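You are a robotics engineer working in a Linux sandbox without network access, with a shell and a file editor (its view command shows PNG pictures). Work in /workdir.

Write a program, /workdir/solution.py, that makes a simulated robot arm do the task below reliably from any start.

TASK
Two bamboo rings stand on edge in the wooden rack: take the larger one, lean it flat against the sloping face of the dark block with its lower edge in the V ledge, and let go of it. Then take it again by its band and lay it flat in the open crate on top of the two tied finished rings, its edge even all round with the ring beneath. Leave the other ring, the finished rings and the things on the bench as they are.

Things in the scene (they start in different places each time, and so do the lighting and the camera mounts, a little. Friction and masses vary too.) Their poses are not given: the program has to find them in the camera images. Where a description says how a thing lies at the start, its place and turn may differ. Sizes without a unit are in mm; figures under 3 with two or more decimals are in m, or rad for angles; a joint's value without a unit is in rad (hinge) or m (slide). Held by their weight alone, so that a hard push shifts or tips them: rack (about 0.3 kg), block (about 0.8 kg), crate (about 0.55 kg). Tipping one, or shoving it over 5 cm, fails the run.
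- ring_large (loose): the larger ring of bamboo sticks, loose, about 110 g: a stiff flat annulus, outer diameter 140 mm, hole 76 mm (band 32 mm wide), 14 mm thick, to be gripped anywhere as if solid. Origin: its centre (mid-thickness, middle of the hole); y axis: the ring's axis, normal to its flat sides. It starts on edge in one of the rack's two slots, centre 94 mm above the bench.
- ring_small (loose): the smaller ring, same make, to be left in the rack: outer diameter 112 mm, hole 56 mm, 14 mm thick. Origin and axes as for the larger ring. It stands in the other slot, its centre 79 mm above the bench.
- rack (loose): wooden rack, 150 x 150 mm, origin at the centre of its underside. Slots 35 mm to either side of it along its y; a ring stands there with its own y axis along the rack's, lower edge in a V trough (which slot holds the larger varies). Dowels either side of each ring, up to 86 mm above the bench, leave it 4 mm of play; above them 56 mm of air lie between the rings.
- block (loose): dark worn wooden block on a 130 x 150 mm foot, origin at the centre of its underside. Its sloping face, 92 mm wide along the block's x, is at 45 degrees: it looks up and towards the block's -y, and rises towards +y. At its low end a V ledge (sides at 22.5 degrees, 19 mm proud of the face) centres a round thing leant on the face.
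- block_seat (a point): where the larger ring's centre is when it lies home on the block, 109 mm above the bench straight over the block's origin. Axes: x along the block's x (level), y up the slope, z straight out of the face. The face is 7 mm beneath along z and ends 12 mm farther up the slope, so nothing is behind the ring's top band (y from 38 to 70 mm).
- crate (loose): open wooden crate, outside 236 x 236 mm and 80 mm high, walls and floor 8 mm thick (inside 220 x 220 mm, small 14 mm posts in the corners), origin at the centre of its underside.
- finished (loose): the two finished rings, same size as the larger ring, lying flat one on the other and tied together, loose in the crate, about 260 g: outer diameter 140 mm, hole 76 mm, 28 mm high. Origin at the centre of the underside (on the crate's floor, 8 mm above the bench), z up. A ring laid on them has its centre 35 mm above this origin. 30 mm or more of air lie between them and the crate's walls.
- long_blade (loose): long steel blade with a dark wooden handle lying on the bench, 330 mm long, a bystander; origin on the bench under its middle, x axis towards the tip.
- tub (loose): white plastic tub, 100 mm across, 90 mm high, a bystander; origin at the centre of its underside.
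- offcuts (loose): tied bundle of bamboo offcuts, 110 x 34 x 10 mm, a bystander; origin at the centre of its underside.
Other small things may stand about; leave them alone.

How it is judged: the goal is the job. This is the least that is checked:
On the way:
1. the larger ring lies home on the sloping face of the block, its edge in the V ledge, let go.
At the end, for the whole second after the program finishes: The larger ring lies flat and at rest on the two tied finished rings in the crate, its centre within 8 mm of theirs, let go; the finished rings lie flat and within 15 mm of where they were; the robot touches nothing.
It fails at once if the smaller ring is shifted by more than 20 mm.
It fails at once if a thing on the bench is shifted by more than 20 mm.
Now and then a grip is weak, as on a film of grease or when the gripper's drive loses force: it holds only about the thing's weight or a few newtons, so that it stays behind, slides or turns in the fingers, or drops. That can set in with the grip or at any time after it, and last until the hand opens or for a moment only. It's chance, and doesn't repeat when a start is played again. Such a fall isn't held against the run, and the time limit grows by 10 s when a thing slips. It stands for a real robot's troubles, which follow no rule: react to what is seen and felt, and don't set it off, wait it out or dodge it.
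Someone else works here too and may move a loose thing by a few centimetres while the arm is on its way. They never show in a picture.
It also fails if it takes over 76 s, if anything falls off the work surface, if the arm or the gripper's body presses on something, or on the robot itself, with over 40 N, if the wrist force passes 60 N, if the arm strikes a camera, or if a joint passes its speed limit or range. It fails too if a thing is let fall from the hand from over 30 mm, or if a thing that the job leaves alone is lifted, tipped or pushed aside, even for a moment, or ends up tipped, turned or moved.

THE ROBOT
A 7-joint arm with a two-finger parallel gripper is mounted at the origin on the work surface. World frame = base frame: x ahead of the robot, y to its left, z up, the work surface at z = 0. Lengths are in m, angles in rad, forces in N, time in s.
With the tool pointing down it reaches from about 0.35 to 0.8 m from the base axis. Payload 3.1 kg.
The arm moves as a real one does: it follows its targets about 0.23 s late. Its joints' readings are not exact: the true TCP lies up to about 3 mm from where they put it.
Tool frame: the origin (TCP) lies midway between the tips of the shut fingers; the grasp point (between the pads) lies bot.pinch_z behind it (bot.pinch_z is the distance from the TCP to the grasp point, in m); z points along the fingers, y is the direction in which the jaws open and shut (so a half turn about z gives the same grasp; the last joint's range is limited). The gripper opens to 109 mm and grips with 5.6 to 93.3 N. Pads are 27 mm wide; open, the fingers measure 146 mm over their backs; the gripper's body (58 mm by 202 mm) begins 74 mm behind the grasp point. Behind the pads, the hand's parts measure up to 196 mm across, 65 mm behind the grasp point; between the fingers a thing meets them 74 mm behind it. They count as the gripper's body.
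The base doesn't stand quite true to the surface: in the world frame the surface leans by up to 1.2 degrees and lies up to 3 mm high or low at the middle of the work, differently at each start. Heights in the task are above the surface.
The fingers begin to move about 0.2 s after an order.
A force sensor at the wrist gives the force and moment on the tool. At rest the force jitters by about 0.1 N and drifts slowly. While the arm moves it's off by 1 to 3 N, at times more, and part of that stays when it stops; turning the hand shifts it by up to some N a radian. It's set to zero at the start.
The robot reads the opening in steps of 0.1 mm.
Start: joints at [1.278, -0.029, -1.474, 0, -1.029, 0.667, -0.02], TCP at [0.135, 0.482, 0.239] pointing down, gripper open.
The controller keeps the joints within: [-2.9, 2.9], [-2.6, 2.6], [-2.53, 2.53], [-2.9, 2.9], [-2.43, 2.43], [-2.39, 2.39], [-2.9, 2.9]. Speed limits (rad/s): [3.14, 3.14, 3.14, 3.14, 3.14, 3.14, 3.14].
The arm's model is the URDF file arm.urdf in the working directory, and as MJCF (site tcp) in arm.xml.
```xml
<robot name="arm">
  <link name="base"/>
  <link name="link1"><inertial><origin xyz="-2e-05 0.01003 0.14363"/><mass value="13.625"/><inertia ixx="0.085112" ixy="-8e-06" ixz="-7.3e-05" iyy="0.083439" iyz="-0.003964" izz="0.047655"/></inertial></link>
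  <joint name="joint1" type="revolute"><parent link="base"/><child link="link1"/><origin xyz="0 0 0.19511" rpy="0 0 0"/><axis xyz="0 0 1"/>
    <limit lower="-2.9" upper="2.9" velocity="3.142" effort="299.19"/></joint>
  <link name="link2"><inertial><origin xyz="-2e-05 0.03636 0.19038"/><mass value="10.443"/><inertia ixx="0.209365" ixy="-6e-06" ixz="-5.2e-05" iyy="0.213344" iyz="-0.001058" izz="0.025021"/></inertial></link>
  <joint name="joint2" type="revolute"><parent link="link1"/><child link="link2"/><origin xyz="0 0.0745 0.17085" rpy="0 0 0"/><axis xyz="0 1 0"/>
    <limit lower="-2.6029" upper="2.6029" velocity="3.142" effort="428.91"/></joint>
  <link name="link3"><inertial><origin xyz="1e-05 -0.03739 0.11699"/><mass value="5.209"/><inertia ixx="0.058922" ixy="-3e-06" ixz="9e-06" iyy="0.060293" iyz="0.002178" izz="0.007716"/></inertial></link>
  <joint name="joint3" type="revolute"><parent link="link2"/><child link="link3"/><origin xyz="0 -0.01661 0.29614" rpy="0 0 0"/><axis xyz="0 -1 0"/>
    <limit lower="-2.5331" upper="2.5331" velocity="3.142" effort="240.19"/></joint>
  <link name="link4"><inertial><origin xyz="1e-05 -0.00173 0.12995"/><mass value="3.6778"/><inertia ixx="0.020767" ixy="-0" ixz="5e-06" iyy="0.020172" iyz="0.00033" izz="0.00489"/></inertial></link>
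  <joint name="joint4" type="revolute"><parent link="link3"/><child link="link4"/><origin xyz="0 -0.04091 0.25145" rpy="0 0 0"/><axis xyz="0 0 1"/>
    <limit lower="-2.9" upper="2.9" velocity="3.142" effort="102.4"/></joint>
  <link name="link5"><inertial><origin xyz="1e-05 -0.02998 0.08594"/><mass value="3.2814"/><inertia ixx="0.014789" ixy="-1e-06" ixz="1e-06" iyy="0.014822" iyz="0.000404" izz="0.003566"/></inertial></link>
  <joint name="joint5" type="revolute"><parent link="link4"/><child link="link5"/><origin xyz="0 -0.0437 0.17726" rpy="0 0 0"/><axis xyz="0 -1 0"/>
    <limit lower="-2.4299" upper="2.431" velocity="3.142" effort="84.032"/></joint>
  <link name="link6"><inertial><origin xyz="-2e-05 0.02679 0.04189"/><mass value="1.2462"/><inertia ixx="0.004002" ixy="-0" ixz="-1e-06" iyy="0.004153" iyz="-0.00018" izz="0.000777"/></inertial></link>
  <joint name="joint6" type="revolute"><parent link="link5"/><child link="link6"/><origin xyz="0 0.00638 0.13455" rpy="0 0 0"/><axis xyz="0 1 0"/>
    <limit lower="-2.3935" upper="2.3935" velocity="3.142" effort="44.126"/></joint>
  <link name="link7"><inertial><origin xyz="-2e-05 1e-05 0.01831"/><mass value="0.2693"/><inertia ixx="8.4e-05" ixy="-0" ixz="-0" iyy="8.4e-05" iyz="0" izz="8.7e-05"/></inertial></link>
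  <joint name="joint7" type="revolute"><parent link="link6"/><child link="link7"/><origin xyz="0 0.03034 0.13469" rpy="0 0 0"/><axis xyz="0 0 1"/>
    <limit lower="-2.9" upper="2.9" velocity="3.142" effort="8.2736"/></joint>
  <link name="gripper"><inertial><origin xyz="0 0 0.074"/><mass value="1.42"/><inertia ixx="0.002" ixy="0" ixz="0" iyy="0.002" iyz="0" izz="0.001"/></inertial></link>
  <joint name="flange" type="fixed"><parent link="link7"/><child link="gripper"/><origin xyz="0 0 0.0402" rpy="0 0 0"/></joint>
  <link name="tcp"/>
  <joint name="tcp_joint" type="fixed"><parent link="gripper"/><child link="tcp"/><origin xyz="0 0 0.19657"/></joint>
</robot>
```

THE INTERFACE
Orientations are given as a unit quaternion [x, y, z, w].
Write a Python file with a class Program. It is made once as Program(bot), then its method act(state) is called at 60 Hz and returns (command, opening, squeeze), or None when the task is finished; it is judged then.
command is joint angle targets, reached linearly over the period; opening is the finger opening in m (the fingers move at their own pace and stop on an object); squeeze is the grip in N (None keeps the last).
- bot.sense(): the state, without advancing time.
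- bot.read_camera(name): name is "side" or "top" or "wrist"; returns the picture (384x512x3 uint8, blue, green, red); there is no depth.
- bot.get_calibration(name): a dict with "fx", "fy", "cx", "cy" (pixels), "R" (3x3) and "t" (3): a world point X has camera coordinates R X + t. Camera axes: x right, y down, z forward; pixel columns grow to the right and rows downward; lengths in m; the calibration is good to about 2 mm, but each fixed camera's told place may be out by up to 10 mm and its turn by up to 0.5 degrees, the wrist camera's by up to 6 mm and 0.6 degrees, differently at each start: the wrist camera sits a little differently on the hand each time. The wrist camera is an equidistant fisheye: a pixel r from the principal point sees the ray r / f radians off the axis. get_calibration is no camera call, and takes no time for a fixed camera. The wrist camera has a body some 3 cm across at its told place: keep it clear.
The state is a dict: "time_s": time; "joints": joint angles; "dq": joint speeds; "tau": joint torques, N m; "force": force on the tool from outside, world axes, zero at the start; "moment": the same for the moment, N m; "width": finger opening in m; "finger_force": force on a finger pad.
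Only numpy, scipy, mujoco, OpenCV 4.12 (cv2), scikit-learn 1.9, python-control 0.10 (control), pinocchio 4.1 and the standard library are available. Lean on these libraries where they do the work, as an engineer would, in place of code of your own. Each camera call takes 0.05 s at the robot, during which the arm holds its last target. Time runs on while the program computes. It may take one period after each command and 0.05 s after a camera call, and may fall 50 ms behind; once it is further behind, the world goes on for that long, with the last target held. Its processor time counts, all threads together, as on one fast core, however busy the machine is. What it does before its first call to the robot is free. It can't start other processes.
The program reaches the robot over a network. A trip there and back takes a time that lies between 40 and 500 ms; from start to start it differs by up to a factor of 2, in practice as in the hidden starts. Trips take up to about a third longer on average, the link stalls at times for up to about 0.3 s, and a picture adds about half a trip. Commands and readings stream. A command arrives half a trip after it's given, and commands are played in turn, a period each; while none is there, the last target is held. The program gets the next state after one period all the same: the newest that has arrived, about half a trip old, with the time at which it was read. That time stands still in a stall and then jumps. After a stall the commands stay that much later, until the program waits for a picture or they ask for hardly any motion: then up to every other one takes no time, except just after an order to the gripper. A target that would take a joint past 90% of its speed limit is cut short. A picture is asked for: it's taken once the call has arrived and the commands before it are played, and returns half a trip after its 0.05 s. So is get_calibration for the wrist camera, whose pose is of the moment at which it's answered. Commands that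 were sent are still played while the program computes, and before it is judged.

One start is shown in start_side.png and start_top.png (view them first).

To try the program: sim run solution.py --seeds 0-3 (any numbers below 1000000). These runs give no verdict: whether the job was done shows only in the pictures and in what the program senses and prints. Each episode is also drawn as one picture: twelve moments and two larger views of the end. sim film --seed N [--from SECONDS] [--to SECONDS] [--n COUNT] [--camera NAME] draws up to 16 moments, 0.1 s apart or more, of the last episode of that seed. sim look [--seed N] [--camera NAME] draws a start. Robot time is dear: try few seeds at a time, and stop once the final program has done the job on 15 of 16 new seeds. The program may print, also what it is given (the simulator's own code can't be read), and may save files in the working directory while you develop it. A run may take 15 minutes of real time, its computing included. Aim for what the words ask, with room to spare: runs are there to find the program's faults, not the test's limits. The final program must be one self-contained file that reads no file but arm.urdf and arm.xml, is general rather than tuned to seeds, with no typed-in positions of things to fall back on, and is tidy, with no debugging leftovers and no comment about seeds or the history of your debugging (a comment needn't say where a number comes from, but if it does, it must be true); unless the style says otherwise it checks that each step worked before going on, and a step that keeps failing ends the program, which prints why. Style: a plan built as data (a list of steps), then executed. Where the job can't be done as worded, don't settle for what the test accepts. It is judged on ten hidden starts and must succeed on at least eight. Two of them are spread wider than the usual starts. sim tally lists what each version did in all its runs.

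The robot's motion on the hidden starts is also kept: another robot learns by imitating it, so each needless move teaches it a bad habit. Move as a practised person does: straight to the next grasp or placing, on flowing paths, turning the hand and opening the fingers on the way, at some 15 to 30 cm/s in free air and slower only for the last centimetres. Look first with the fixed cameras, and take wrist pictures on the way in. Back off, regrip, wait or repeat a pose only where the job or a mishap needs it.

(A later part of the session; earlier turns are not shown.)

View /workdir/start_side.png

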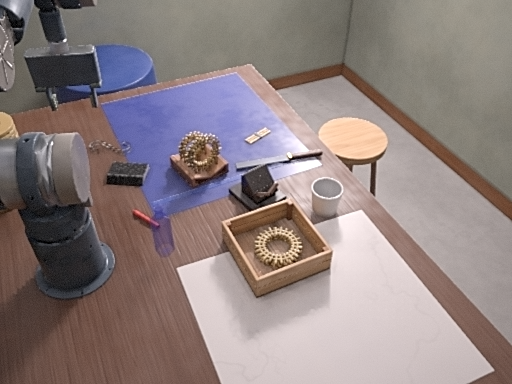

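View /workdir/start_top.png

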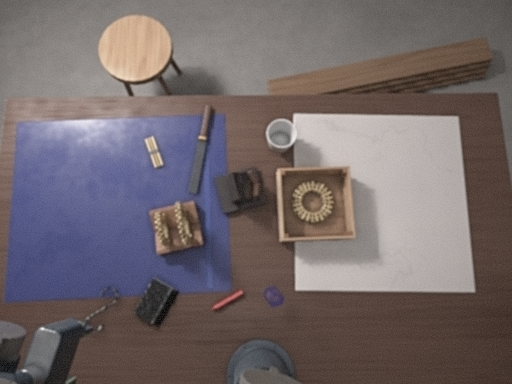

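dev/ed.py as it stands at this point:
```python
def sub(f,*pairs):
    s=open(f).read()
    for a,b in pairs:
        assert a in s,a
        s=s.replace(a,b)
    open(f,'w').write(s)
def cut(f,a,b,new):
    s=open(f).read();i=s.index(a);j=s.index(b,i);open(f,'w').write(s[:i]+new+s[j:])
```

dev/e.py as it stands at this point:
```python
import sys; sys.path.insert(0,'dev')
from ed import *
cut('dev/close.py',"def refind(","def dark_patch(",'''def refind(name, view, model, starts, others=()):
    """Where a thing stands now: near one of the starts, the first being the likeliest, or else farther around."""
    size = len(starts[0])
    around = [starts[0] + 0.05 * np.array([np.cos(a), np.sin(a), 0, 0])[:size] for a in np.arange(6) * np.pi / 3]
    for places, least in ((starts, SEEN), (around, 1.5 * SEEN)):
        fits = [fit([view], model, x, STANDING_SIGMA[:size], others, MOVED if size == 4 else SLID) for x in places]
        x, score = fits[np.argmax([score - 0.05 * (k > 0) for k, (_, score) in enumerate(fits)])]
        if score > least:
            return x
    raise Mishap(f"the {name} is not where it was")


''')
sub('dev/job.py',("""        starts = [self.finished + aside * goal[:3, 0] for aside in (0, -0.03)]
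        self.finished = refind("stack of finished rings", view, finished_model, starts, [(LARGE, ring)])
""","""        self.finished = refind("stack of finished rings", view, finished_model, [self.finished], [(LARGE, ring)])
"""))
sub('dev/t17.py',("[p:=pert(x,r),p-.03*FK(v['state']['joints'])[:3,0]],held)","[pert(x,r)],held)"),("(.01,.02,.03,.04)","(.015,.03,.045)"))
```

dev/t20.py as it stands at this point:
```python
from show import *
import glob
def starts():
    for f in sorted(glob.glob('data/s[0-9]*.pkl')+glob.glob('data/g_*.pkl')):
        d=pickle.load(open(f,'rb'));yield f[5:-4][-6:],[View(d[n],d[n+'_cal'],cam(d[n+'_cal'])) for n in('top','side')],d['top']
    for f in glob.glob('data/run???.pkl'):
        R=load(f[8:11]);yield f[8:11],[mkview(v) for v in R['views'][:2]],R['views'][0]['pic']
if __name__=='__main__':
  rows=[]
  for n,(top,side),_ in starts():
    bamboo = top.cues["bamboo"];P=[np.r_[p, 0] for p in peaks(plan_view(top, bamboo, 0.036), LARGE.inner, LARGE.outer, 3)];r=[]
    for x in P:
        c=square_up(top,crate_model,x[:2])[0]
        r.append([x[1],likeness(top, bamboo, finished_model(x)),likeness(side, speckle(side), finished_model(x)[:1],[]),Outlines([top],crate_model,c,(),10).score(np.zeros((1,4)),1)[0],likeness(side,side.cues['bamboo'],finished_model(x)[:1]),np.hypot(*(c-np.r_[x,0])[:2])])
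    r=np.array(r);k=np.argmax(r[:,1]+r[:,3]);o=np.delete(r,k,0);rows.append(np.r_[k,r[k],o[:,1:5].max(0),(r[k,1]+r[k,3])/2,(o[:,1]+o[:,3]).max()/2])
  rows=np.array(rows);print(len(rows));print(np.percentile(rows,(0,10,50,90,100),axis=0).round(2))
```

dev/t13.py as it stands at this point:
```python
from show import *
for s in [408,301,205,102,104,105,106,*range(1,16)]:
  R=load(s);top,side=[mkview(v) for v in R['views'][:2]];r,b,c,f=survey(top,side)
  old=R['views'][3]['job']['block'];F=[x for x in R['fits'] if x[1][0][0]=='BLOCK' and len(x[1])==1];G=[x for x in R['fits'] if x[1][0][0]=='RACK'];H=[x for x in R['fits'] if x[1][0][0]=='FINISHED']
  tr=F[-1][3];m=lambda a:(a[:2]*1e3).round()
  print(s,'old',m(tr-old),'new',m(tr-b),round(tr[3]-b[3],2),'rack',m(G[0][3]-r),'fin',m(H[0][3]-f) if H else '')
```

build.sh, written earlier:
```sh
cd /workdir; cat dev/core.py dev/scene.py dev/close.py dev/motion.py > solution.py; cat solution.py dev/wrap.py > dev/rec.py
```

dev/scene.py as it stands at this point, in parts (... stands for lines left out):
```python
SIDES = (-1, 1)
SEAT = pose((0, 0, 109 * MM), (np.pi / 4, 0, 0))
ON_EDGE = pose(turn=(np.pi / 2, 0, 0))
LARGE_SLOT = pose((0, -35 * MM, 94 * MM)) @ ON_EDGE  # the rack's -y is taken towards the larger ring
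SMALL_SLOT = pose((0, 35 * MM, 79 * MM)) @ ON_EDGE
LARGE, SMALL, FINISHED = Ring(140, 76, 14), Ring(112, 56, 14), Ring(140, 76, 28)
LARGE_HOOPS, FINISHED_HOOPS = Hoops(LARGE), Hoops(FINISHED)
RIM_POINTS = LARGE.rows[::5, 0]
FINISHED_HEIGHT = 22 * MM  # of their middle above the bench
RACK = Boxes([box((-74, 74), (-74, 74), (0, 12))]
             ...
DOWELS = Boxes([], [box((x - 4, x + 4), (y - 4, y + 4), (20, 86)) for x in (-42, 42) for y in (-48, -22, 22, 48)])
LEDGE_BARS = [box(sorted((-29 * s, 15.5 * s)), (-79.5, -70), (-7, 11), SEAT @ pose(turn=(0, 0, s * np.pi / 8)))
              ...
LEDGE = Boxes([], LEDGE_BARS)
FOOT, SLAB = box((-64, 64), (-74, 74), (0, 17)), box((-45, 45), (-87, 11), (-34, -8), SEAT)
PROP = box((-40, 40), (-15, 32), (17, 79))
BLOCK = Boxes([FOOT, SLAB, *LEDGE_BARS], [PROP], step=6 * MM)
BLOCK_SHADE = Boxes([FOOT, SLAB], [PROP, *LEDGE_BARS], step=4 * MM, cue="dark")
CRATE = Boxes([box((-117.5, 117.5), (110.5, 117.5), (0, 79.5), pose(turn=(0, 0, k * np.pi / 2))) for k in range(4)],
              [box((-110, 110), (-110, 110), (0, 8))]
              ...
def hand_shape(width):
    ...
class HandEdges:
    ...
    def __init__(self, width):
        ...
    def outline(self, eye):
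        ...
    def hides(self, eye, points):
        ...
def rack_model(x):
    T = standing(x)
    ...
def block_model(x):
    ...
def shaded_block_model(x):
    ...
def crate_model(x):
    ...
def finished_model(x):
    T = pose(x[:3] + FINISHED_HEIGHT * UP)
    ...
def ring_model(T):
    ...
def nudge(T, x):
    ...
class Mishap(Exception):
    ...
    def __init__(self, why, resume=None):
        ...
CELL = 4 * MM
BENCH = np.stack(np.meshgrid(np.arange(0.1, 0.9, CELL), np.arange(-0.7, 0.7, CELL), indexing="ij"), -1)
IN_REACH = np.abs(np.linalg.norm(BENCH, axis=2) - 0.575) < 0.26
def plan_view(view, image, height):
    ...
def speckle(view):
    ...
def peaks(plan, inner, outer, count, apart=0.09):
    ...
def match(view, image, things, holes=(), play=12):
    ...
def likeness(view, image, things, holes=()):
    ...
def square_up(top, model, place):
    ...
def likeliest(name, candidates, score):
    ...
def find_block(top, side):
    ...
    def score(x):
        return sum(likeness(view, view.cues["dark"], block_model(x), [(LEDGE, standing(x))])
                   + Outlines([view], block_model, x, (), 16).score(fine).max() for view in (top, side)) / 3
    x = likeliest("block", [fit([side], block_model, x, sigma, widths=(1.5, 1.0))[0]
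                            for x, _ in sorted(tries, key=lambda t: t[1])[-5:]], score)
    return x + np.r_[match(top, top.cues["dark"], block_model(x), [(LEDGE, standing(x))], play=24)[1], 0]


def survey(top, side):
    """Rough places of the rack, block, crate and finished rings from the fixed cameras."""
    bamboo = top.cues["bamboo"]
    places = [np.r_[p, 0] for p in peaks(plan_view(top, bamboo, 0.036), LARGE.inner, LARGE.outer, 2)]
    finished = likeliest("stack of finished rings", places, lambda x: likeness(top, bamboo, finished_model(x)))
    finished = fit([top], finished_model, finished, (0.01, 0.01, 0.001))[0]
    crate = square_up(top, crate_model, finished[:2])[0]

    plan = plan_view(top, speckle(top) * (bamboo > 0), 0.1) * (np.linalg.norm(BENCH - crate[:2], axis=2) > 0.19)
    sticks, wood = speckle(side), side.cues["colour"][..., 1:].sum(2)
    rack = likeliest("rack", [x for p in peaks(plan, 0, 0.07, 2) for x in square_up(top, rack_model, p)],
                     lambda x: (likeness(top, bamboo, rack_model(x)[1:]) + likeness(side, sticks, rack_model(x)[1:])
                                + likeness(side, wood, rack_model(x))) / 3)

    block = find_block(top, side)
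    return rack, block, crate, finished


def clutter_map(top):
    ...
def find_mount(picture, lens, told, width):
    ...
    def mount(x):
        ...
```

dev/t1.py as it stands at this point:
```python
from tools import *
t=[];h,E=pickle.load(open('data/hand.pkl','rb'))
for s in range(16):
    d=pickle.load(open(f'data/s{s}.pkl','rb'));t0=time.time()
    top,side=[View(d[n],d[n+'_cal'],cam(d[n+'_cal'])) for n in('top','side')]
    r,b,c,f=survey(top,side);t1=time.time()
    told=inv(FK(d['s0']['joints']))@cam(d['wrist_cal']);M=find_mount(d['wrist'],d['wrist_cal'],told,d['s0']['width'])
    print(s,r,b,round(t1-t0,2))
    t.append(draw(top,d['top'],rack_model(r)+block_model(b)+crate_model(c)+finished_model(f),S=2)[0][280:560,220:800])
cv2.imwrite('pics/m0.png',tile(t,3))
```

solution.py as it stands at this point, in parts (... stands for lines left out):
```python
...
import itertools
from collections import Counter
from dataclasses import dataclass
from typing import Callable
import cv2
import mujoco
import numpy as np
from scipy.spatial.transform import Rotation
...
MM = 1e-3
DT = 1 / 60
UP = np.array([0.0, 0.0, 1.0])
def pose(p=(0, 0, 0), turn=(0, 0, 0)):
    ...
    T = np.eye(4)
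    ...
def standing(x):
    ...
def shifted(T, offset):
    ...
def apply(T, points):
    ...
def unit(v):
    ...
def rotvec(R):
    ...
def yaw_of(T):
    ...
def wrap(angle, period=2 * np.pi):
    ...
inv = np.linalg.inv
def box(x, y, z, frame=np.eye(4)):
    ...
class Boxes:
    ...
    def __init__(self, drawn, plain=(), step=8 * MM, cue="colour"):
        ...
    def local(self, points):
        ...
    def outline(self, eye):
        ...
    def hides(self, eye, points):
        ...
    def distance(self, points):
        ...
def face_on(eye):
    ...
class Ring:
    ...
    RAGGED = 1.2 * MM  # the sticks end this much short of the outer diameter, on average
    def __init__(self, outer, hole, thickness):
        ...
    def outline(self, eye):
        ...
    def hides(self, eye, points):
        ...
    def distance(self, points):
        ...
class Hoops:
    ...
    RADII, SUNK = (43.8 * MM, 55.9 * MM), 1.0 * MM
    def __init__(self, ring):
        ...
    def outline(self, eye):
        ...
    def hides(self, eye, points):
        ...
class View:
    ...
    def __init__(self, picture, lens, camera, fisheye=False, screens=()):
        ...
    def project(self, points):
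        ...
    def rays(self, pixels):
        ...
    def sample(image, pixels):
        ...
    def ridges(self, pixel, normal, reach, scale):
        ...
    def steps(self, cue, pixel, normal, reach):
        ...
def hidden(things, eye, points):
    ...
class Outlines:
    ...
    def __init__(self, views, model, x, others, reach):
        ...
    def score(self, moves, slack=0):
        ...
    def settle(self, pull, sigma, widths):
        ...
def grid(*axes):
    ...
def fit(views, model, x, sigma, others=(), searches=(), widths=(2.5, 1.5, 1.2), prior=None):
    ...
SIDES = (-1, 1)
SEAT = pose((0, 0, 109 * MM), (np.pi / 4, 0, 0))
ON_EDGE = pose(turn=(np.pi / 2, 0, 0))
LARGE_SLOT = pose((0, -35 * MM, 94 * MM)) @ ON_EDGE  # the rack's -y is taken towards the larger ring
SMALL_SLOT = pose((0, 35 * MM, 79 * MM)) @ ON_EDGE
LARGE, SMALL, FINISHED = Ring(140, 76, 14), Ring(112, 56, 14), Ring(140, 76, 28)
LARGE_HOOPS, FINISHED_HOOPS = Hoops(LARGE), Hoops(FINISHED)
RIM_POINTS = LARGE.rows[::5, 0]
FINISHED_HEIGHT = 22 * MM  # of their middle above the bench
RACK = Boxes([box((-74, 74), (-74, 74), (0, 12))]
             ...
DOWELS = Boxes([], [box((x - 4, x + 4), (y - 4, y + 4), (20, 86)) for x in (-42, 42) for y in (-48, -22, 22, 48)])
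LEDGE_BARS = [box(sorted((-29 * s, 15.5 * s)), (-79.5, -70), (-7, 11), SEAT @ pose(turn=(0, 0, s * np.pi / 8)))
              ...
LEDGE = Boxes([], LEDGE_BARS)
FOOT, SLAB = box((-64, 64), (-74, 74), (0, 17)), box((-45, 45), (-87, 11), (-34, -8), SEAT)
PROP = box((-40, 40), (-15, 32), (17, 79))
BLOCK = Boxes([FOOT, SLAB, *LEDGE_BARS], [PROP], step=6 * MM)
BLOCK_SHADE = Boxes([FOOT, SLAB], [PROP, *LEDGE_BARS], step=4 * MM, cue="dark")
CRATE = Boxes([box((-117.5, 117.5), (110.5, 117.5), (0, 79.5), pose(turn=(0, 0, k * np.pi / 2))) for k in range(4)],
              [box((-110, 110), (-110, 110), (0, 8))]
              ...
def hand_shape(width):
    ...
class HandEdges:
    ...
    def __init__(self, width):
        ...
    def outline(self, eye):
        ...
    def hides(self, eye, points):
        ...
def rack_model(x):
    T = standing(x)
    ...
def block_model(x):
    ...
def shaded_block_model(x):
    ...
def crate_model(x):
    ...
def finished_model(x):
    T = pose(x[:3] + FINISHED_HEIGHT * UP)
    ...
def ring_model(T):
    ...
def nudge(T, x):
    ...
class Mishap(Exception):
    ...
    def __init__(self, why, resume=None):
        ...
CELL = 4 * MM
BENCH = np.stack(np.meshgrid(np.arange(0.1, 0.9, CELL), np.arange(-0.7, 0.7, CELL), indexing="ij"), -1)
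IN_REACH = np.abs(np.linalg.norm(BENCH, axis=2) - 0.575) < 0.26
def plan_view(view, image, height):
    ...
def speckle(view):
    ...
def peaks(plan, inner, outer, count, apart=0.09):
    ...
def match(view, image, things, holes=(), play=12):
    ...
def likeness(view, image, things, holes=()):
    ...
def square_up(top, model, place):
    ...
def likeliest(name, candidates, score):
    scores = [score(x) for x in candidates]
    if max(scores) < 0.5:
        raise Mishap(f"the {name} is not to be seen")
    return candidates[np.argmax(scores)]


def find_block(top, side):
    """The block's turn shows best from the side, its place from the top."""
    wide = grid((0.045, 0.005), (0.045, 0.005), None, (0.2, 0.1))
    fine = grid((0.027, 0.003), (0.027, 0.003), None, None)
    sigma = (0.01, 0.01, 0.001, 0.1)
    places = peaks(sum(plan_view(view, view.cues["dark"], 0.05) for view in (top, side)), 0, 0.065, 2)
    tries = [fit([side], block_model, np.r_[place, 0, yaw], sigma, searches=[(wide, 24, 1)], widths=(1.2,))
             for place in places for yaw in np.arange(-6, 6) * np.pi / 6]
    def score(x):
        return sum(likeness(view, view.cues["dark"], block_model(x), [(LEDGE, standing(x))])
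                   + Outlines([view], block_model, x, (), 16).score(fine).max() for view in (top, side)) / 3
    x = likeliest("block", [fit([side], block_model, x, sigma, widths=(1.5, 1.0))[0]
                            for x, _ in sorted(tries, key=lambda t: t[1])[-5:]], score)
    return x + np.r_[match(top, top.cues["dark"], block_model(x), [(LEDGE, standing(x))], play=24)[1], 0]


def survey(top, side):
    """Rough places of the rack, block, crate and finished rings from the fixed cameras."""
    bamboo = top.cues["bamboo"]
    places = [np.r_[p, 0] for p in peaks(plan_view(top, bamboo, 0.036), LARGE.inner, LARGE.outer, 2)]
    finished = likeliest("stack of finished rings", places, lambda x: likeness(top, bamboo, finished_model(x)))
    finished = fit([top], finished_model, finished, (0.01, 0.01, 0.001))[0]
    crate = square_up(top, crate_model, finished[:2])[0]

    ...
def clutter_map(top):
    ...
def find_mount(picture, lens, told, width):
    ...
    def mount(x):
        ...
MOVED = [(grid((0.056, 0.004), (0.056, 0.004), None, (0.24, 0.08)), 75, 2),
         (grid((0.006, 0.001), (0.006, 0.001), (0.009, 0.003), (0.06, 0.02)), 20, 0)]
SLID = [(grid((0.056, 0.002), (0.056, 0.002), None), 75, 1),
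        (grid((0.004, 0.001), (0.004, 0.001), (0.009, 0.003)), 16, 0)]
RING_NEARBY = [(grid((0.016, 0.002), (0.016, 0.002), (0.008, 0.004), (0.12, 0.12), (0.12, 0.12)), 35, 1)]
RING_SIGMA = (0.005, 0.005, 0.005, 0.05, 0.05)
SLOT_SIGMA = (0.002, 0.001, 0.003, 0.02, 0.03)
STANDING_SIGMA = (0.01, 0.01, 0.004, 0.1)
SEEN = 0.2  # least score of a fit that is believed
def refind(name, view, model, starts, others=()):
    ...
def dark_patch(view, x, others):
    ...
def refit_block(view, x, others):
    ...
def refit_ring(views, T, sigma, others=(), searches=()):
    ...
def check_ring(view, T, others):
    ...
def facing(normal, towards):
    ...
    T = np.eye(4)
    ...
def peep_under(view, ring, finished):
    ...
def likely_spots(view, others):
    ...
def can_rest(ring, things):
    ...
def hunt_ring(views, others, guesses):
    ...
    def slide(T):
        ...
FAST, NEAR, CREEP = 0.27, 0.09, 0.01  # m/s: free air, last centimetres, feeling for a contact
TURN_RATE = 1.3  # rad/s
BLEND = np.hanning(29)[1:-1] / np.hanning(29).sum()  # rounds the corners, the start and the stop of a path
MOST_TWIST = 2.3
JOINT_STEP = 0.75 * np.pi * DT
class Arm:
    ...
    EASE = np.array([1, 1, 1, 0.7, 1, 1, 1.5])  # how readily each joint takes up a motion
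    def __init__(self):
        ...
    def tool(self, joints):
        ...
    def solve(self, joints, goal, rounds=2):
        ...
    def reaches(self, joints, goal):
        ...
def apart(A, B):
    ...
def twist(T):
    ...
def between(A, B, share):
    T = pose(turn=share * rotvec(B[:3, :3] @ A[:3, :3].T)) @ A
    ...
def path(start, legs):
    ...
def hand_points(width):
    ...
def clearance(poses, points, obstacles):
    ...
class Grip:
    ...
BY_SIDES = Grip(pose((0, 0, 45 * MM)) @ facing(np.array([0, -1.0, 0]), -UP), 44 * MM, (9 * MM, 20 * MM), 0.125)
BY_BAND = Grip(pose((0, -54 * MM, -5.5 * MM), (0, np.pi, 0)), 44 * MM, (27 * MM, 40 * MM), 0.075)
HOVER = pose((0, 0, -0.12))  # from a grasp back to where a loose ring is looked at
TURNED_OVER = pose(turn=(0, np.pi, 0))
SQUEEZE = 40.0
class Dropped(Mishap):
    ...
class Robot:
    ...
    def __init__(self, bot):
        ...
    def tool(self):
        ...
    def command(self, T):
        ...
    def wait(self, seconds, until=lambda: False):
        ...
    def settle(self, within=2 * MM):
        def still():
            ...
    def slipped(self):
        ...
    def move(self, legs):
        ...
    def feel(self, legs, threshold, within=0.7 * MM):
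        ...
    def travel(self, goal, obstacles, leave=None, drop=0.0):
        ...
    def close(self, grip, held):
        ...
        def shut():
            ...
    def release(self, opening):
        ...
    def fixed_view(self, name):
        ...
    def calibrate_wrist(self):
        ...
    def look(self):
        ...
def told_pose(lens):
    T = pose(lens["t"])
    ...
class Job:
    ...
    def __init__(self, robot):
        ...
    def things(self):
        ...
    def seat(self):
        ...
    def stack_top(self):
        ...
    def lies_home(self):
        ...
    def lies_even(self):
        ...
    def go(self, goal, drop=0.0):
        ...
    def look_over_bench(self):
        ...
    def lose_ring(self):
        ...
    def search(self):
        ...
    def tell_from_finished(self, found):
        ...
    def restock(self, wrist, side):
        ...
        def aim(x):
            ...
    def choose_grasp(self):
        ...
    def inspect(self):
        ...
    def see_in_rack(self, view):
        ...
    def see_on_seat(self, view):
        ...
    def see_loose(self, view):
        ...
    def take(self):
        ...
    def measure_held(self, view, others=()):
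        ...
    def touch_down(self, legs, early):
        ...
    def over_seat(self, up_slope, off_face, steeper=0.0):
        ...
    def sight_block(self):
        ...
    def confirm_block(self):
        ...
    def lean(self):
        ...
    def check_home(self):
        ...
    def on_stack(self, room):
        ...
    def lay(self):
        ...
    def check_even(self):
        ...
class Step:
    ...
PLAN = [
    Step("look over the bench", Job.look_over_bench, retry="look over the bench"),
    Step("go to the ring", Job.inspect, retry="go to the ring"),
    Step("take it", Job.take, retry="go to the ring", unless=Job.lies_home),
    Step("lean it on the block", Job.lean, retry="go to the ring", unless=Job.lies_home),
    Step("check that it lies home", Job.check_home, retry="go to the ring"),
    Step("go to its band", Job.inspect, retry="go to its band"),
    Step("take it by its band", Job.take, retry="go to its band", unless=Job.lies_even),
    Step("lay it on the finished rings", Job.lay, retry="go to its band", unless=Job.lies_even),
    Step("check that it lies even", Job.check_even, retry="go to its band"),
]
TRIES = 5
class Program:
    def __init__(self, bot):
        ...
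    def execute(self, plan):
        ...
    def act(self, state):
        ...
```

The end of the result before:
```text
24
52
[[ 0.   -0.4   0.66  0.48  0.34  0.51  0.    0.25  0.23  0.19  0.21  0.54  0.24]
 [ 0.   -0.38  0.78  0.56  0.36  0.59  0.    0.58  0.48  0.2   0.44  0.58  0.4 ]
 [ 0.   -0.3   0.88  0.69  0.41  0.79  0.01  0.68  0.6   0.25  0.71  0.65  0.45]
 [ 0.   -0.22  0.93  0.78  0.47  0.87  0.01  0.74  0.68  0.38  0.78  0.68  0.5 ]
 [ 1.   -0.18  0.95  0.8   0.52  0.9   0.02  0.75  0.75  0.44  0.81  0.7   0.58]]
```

```bash
cd /workdir; cat > dev/e.py <<'E'
import sys; sys.path.insert(0,'dev')
from ed import *
cut('dev/scene.py','def survey(','    crate = square_up','''def find_finished(top):
    """The finished rings: an annulus of bamboo with the crate's pale wood all around it."""
    bamboo = top.cues["bamboo"]
    plan = plan_view(top, bamboo, 0.036)
    def score(x):
        around = np.abs(np.linalg.norm(BENCH - x[:2], axis=2) - 0.1) < 0.015
        return likeness(top, bamboo, finished_model(x)) + 3 * plan[around].mean()
    x = likeliest("stack of finished rings", [np.r_[p, 0] for p in peaks(plan, LARGE.inner, LARGE.outer, 3)], score)
    return fit([top], finished_model, x, (0.01, 0.01, 0.001))[0]


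def survey(top, side):
    """Rough places of the rack, block, crate and finished rings from the fixed cameras."""
    bamboo, finished = top.cues["bamboo"], find_finished(top)
''')
E
python dev/e.py; sh dev/build.sh; cat > dev/t21.py <<'E'
from t20 import *
M={};cur={}
def lk(name,c,score):
    s=np.array([score(x) for x in c]);k=s.argmax();far=[s[j] for j in range(len(c)) if np.hypot(*(c[j]-c[k])[:2])>.05];turn=[s[j] for j in range(len(c)) if len(c[j])==4 and abs(wrap(c[j][3]-c[k][3]))>.5]
    M.setdefault(name,[]).append((s[k],s[k]-max(far,default=0),s[k]-max(turn,default=0)));return c[k]
solution.likeliest=lk;t=[];N=[]
for n,(top,side),pic in starts():
    r,b,c,f=survey(top,side);N.append(n)
    t.append(draw(top,pic,rack_model(r)+block_model(b)+crate_model(c)+finished_model(f),S=2)[0][280:570,200:860][::1,::1])
for k,m in M.items():
    m=np.array(m);print(k,np.percentile(m,(0,5,50),axis=0).round(2).tolist(),[N[i] for i in m.argmin(0)])
g=[x for x,n in zip(t,N) if not n.startswith('s')];print(len(g))
cv2.imwrite('pics/m0.png',tile(g[:18],3));cv2.imwrite('pics/d.png',tile(g[18:],3))
E
python dev/t21.py
```

View /workdir/pics/m0.png

View /workdir/pics/d.png

```text
stack of finished rings [[0.67, 0.15, 0.67], [0.75, 0.21, 0.75], [0.87, 0.34, 0.87]] ['252330', '102', '252330']
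rack [[0.73, 0.12, 0.05], [0.76, 0.17, 0.06], [0.83, 0.47, 0.1]] ['s2', 's5', '438826']
block [[0.78, 0.08, 0.01], [0.8, 0.12, 0.05], [0.87, 0.86, 0.12]] ['s10', '055642', '764322']
36
```

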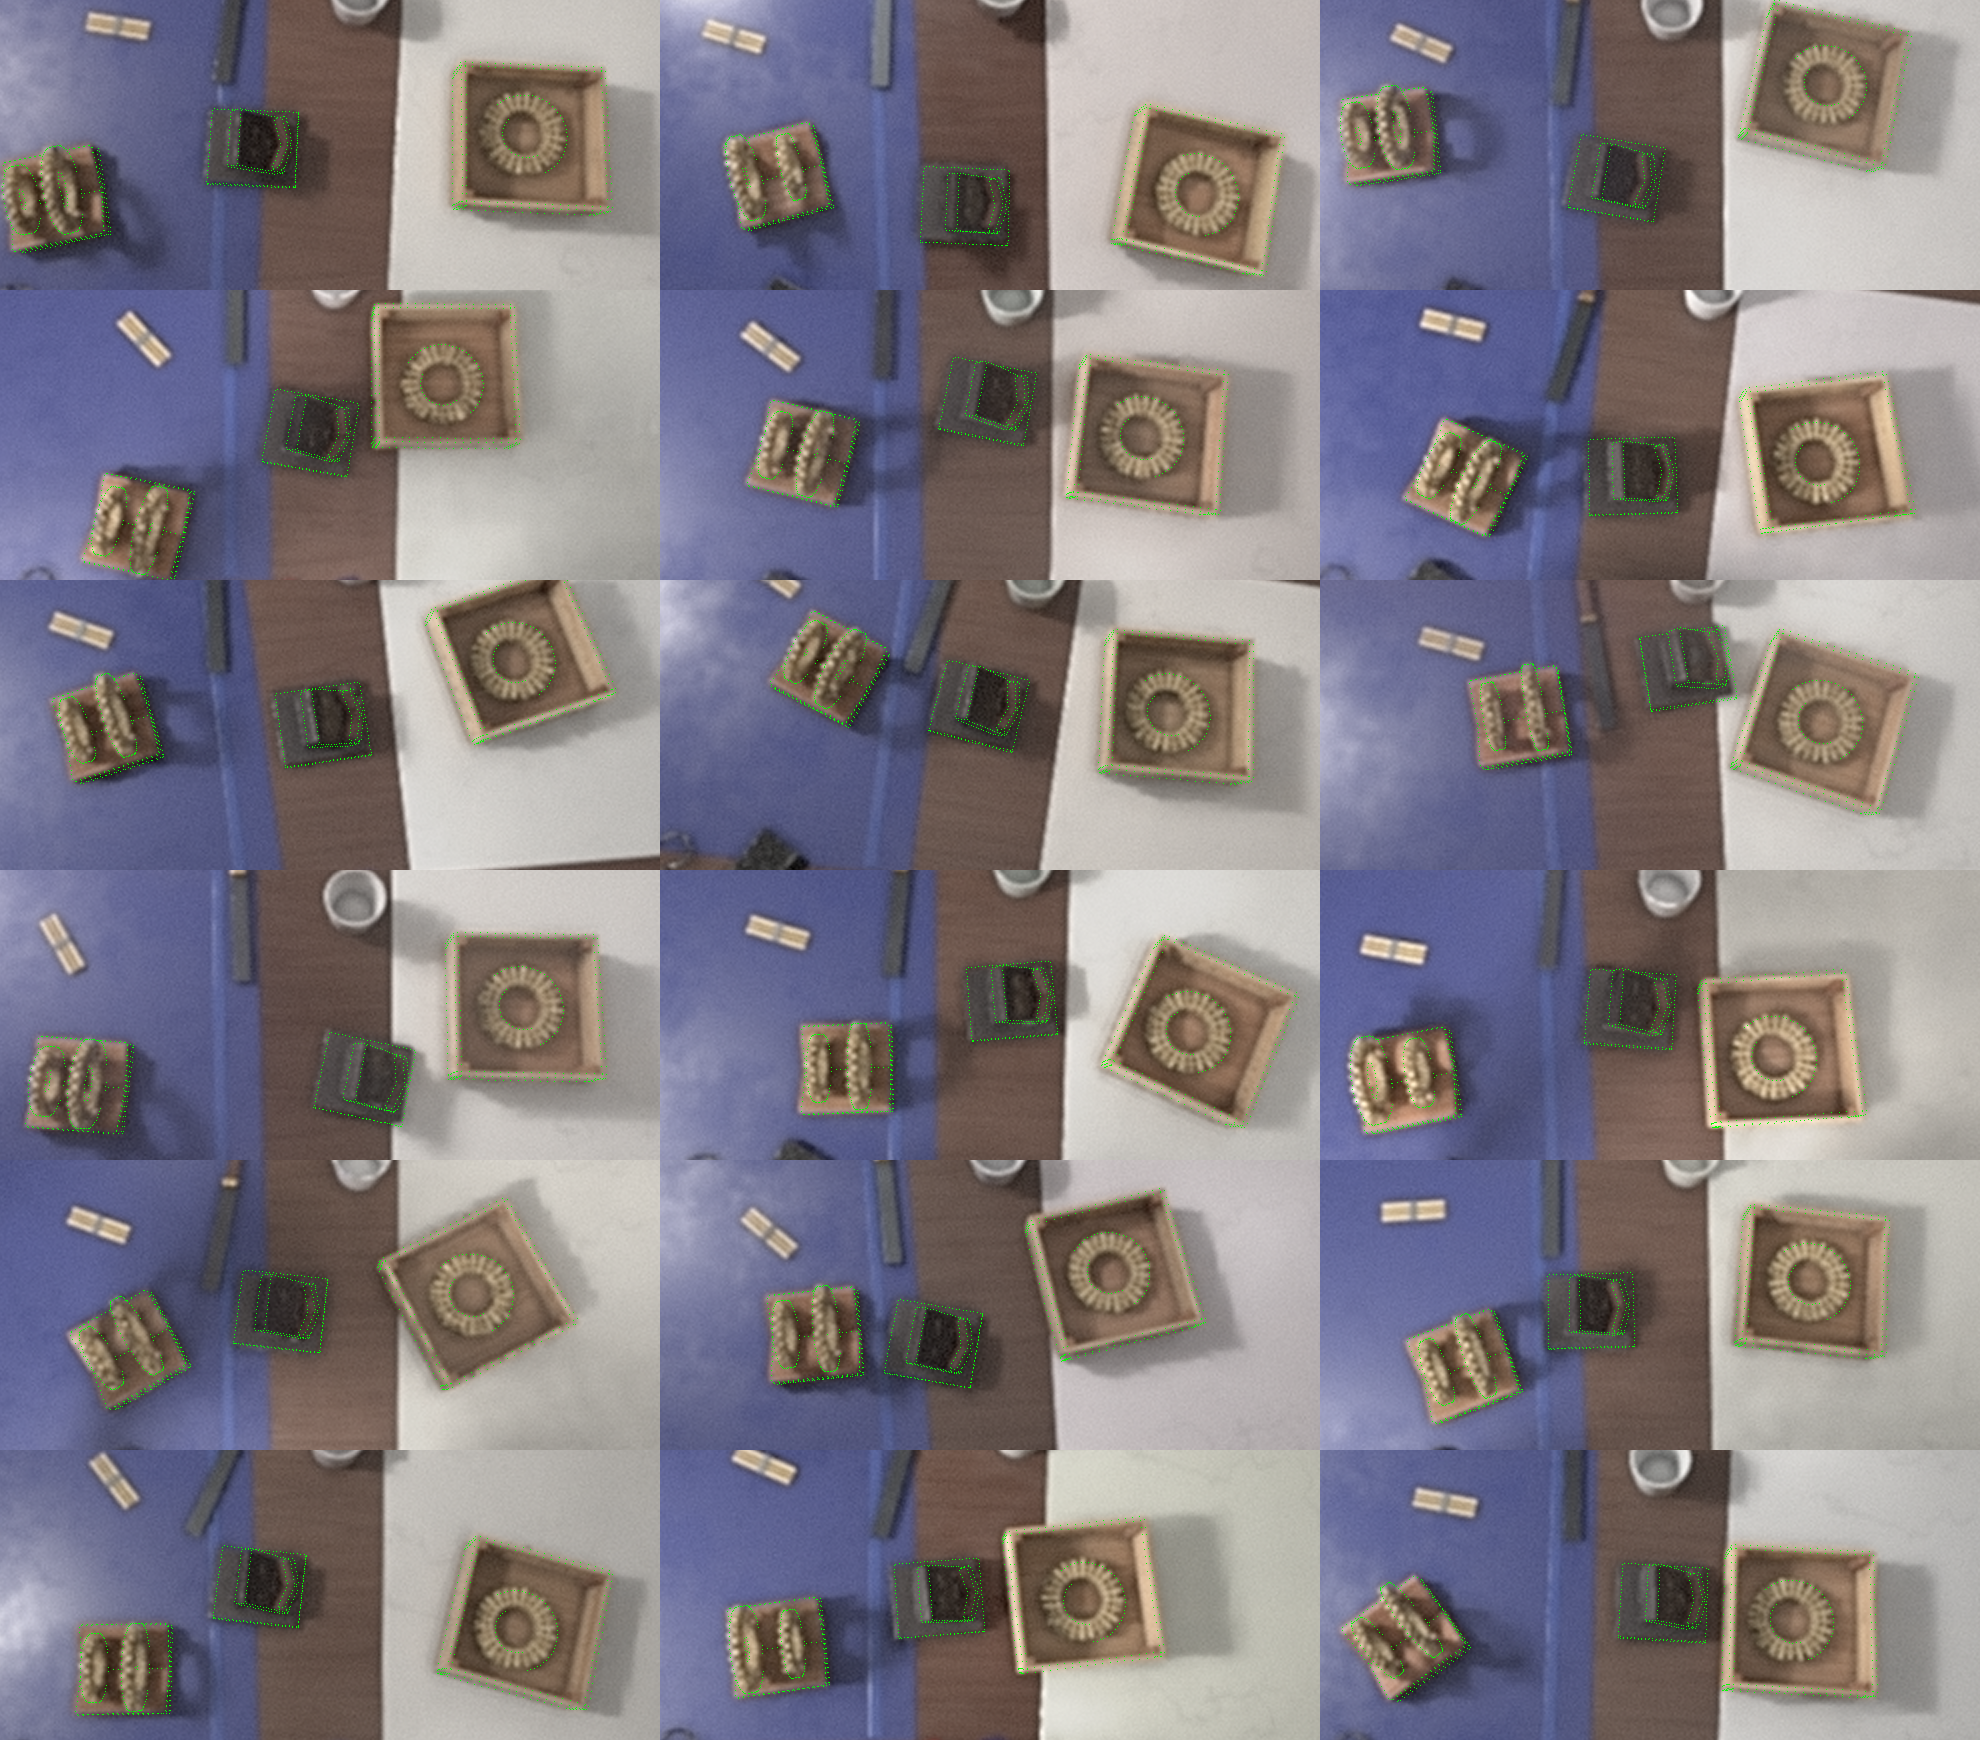

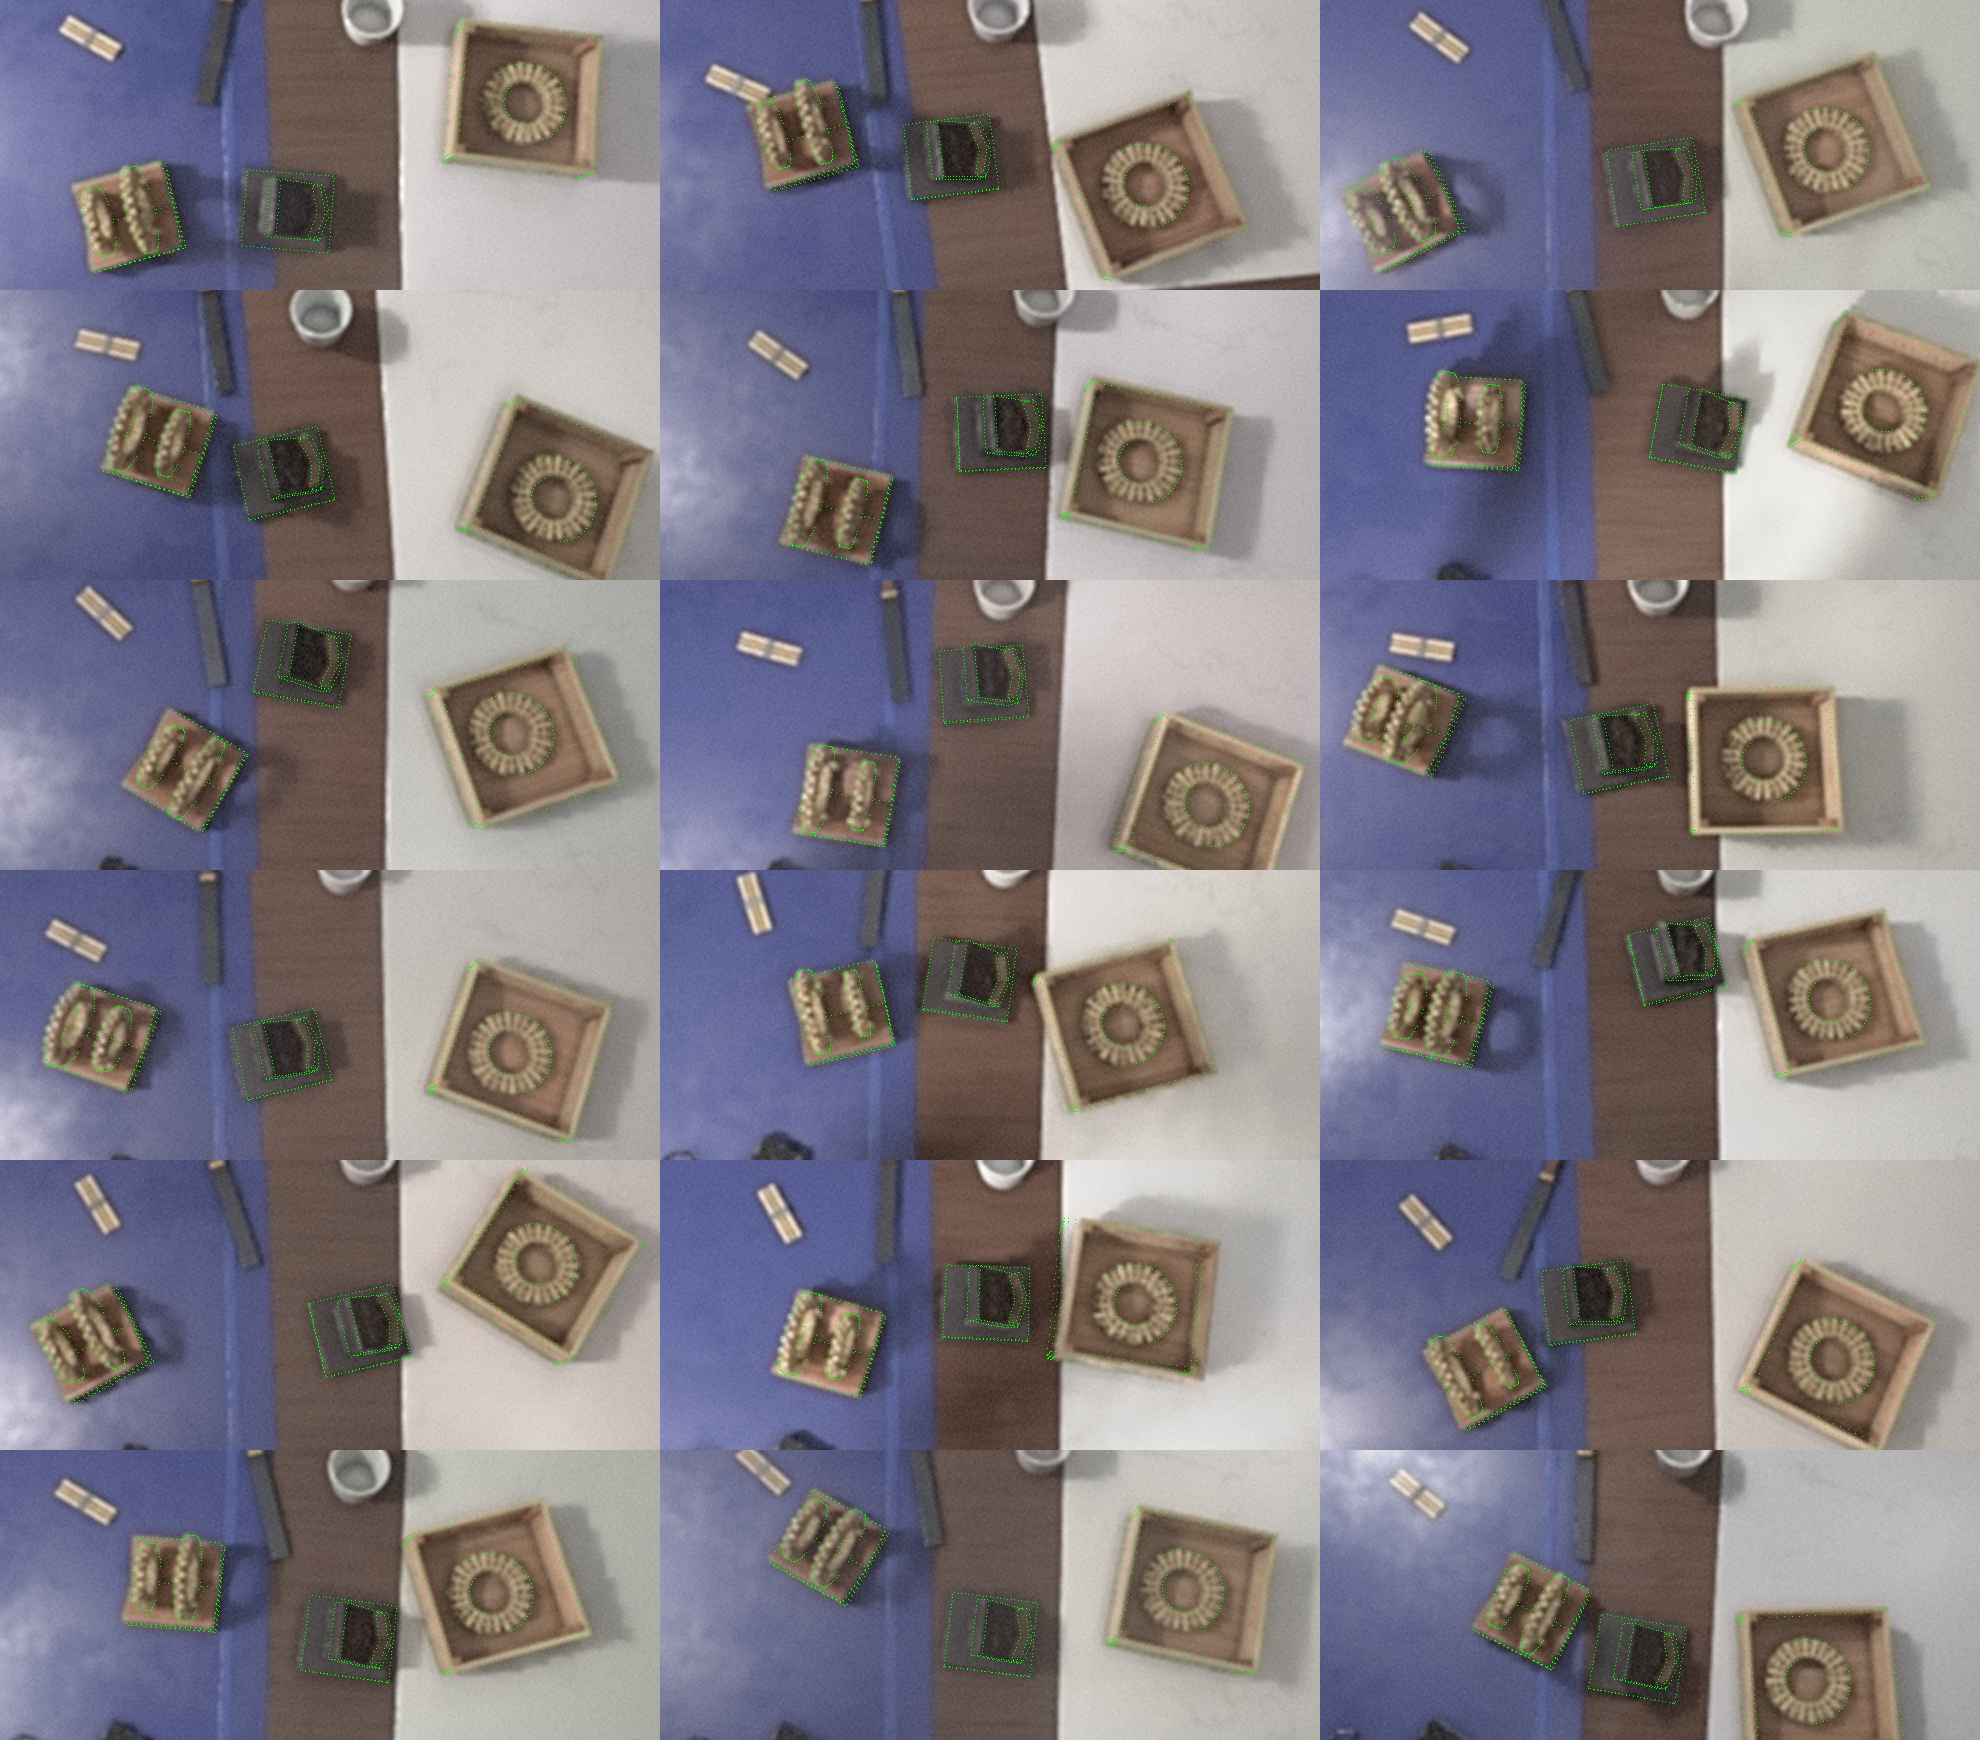

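```bash
cd /workdir; cat > dev/t22.py <<'E'
from t20 import *
wide = grid((0.045, 0.005), (0.045, 0.005), None, (0.2, 0.1));fine = grid((0.027, 0.003), (0.027, 0.003), None, None);sigma = (0.01, 0.01, 0.001, 0.1);small=grid((.008,.002),(.008,.002),None,(.05,.05))
D=[]
for n,(top,side),pic in starts():
    places = peaks(sum(plan_view(view, view.cues["dark"], 0.05) for view in (top, side)), 0, 0.065, 2)
    tries = [fit([side], block_model, np.r_[place, 0, yaw], sigma, searches=[(wide, 24, 1)], widths=(1.2,)) for place in places for yaw in np.arange(-6, 6) * np.pi / 6]
    rows=[]
    for x,_ in sorted(tries,key=lambda t:-t[1])[:8]:
        x,s=fit([side], block_model, x, sigma, widths=(1.5, 1.0));H=[(LEDGE, standing(x))]
        m,d=match(top, top.cues["dark"], block_model(x),H,24);y=x+np.r_[d,0]
        rows.append([abs(wrap(x[3]))<.45 and abs(x[1])<.2,likeness(top,top.cues['dark'],block_model(x),H),Outlines([top],block_model,x,(),16).score(fine).max(),likeness(side,side.cues['dark'],block_model(x),H),Outlines([side],block_model,x,(),16).score(fine).max(),m,Outlines([top],block_model,y,(),8).score(small).max(),s])
    D.append((n,np.array(rows,float)))
pickle.dump(D,open('data/D.pkl','wb'))
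print('rank of first right',Counter(int(r[:,0].argmax()) for n,r in D))
for w in ((1,1,1,1,0,0,0),(0,0,1,1,1,1,0),(0,0,1,1,2,1,0),(0,0,1,0,1,1,1),*np.eye(7)):
    m=np.array([(r[r[:,0]>0,1:]@w).max()-(r[r[:,0]==0,1:]@w).max() for n,r in D if (r[:,0]==0).any()]);print(w,np.sort(m)[:4].round(2),m.mean().round(2),(m.mean()/m.std()).round(1))
print(dict(D)['764322'].round(2))
E
python dev/t22.py
```

```text
rank of first right Counter({0: 52})
(1, 1, 1, 1, 0, 0, 0) [0.04 0.05 0.13 0.16] 0.34 2.9
(0, 0, 1, 1, 1, 1, 0) [0.09 0.11 0.11 0.16] 0.36 3.2
(0, 0, 1, 1, 2, 1, 0) [0.11 0.17 0.18 0.22] 0.43 3.1
(0, 0, 1, 0, 1, 1, 1) [0.11 0.12 0.14 0.15] 0.33 3.4
[1. 0. 0. 0. 0. 0. 0.] [-0.01 -0.01 -0.    0.  ] 0.07 1.7
[0. 1. 0. 0. 0. 0. 0.] [-0.02 -0.01 -0.01 -0.01] 0.06 1.4
[0. 0. 1. 0. 0. 0. 0.] [-0.04 -0.04 -0.03 -0.02] 0.04 1.1
[0. 0. 0. 1. 0. 0. 0.] [0.   0.02 0.02 0.03] 0.12 2.5
[0. 0. 0. 0. 1. 0. 0.] [-0.01 -0.01 -0.01 -0.  ] 0.07 1.6
[0. 0. 0. 0. 0. 1. 0.] [0.03 0.03 0.03 0.04] 0.08 2.8
[0. 0. 0. 0. 0. 0. 1.] [0.02 0.03 0.04 0.05] 0.1 2.7
[[1.   0.9  0.24 0.74 0.4  0.9  0.23 0.42]
 [1.   0.92 0.26 0.75 0.44 0.92 0.25 0.44]
 [1.   0.9  0.22 0.74 0.4  0.9  0.22 0.42]
 [0.   0.86 0.27 0.79 0.42 0.86 0.19 0.39]
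 [0.   0.85 0.27 0.79 0.38 0.85 0.19 0.38]
 [0.   0.8  0.22 0.73 0.33 0.8  0.13 0.36]
 [0.   0.82 0.17 0.71 0.28 0.82 0.13 0.34]
 [0.   0.83 0.14 0.74 0.35 0.83 0.12 0.35]]
```

```bash
cd /workdir; cat > dev/e.py <<'E'
import sys; sys.path.insert(0,'dev')
from ed import *
cut('dev/scene.py','def find_block(','def find_finished(','''def find_block(top, side):
    """The block's turn shows best from the side, its place from the top."""
    wide, sigma = grid((0.045, 0.005), (0.045, 0.005), None, (0.2, 0.1)), (0.01, 0.01, 0.001, 0.1)
    fine = grid((0.008, 0.002), (0.008, 0.002), None, (0.05, 0.05))
    places = peaks(sum(plan_view(view, view.cues["dark"], 0.05) for view in (top, side)), 0, 0.065, 2)
    tries = [fit([side], block_model, np.r_[place, 0, yaw], sigma, searches=[(wide, 24, 1)], widths=(1.2,))
             for place in places for yaw in np.arange(-6, 6) * np.pi / 6]
    finds = []
    for x, _ in sorted(tries, key=lambda t: t[1])[-5:]:
        x, side_edges = fit([side], block_model, x, sigma, widths=(1.5, 1.0))
        (top_shade, shift), (side_shade, _) = (match(view, view.cues["dark"], block_model(x), [(LEDGE, standing(x))], 24)
                                               for view in (top, side))
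        x = x + np.r_[shift, 0]
        top_edges = Outlines([top], block_model, x, (), 8).score(fine).max()
        finds.append((x, (2 * top_shade + top_edges + side_shade + side_edges) / 4))
    return likeliest("block", finds, lambda f: f[1])[0]


''')
sub('dev/scene.py',("""        (top_shade, shift), (side_shade, _) = (match(view, view.cues["dark"], block_model(x), [(LEDGE, standing(x))], 24)
                                               for view in (top, side))
""","""        ledge = [(LEDGE, standing(x))]
        side_shade = likeness(side, side.cues["dark"], block_model(x), ledge)
        top_shade, shift = match(top, top.cues["dark"], block_model(x), ledge, play=24)
"""))
E
python dev/e.py; sh dev/build.sh; awk 'length>120{print FILENAME": "FNR}' solution.py; cat > dev/t23.py <<'E'
from t20 import *
B=[];t0=time.time()
for n,(top,side),pic in starts(): r,b,c,f=survey(top,side);B.append(np.r_[r,b,f])
B=np.array(B);B[:,3]=wrap(B[:,3],np.pi);B[:,7]=wrap(B[:,7]);print(B.min(0).round(2),B.max(0).round(2),(time.time()-t0)/len(B))
E
python dev/t23.py; python dev/t13.py | awk '{print}' | cut -c1-70 | head -8; md5sum solution.py; sim run solution.py --seeds 811 | sed 's/(forces.*limit)//' | grep -v printed:
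```

```text
[ 0.36  0.18 -0.   -0.51  0.42 -0.09 -0.   -0.26  0.4  -0.4   0.  ] [ 0.62  0.45  0.    0.7   0.65  0.11  0.    0.23  0.64 -0.19  0.  ] 0.48262869394742525
408 old [28.  6.] new [28.  6.] 0.05 rack [ 4. 12.] fin [2. 9.]
301 old [21. 15.] new [21. 25.] 0.02 rack [ 4. 15.] fin [ 3. 10.]
205 old [ -3. -29.] new [ -3. -19.] 0.04 rack [-2. -0.] fin [ 6. -5.]
102 old [-28.  10.] new [-36.   3.] 0.05 rack [-9. -7.] fin [-7. -9.]
104 old [10. -6.] new [ 8. -5.] 0.03 rack [11. -2.] fin [11. -9.]
105 old [15. 22.] new [10.  6.] 0.04 rack [-10.  -9.] fin [ -5. -12.]
106 old [1. 7.] new [2. 4.] 0.02 rack [3. 8.] fin [6. 3.]
1 old [ 8. -1.] new [21. -9.] 0.03 rack [  9. -10.] fin [ 14. -14.]
099da5d947034f93cf9ef02d7cd72156  solution.py
seed 811: ran (23.67 s, 1.28 s of it while the program computed)
  peaks : {'wrist_N': 8.73, 'joint_speed': 0.45}
    Done: the ring lies flat, 1.1 mm from the centre of the finished rings.
seed 811 drawn, picture: /workdir/pics/film_143_811.png
1 run
```

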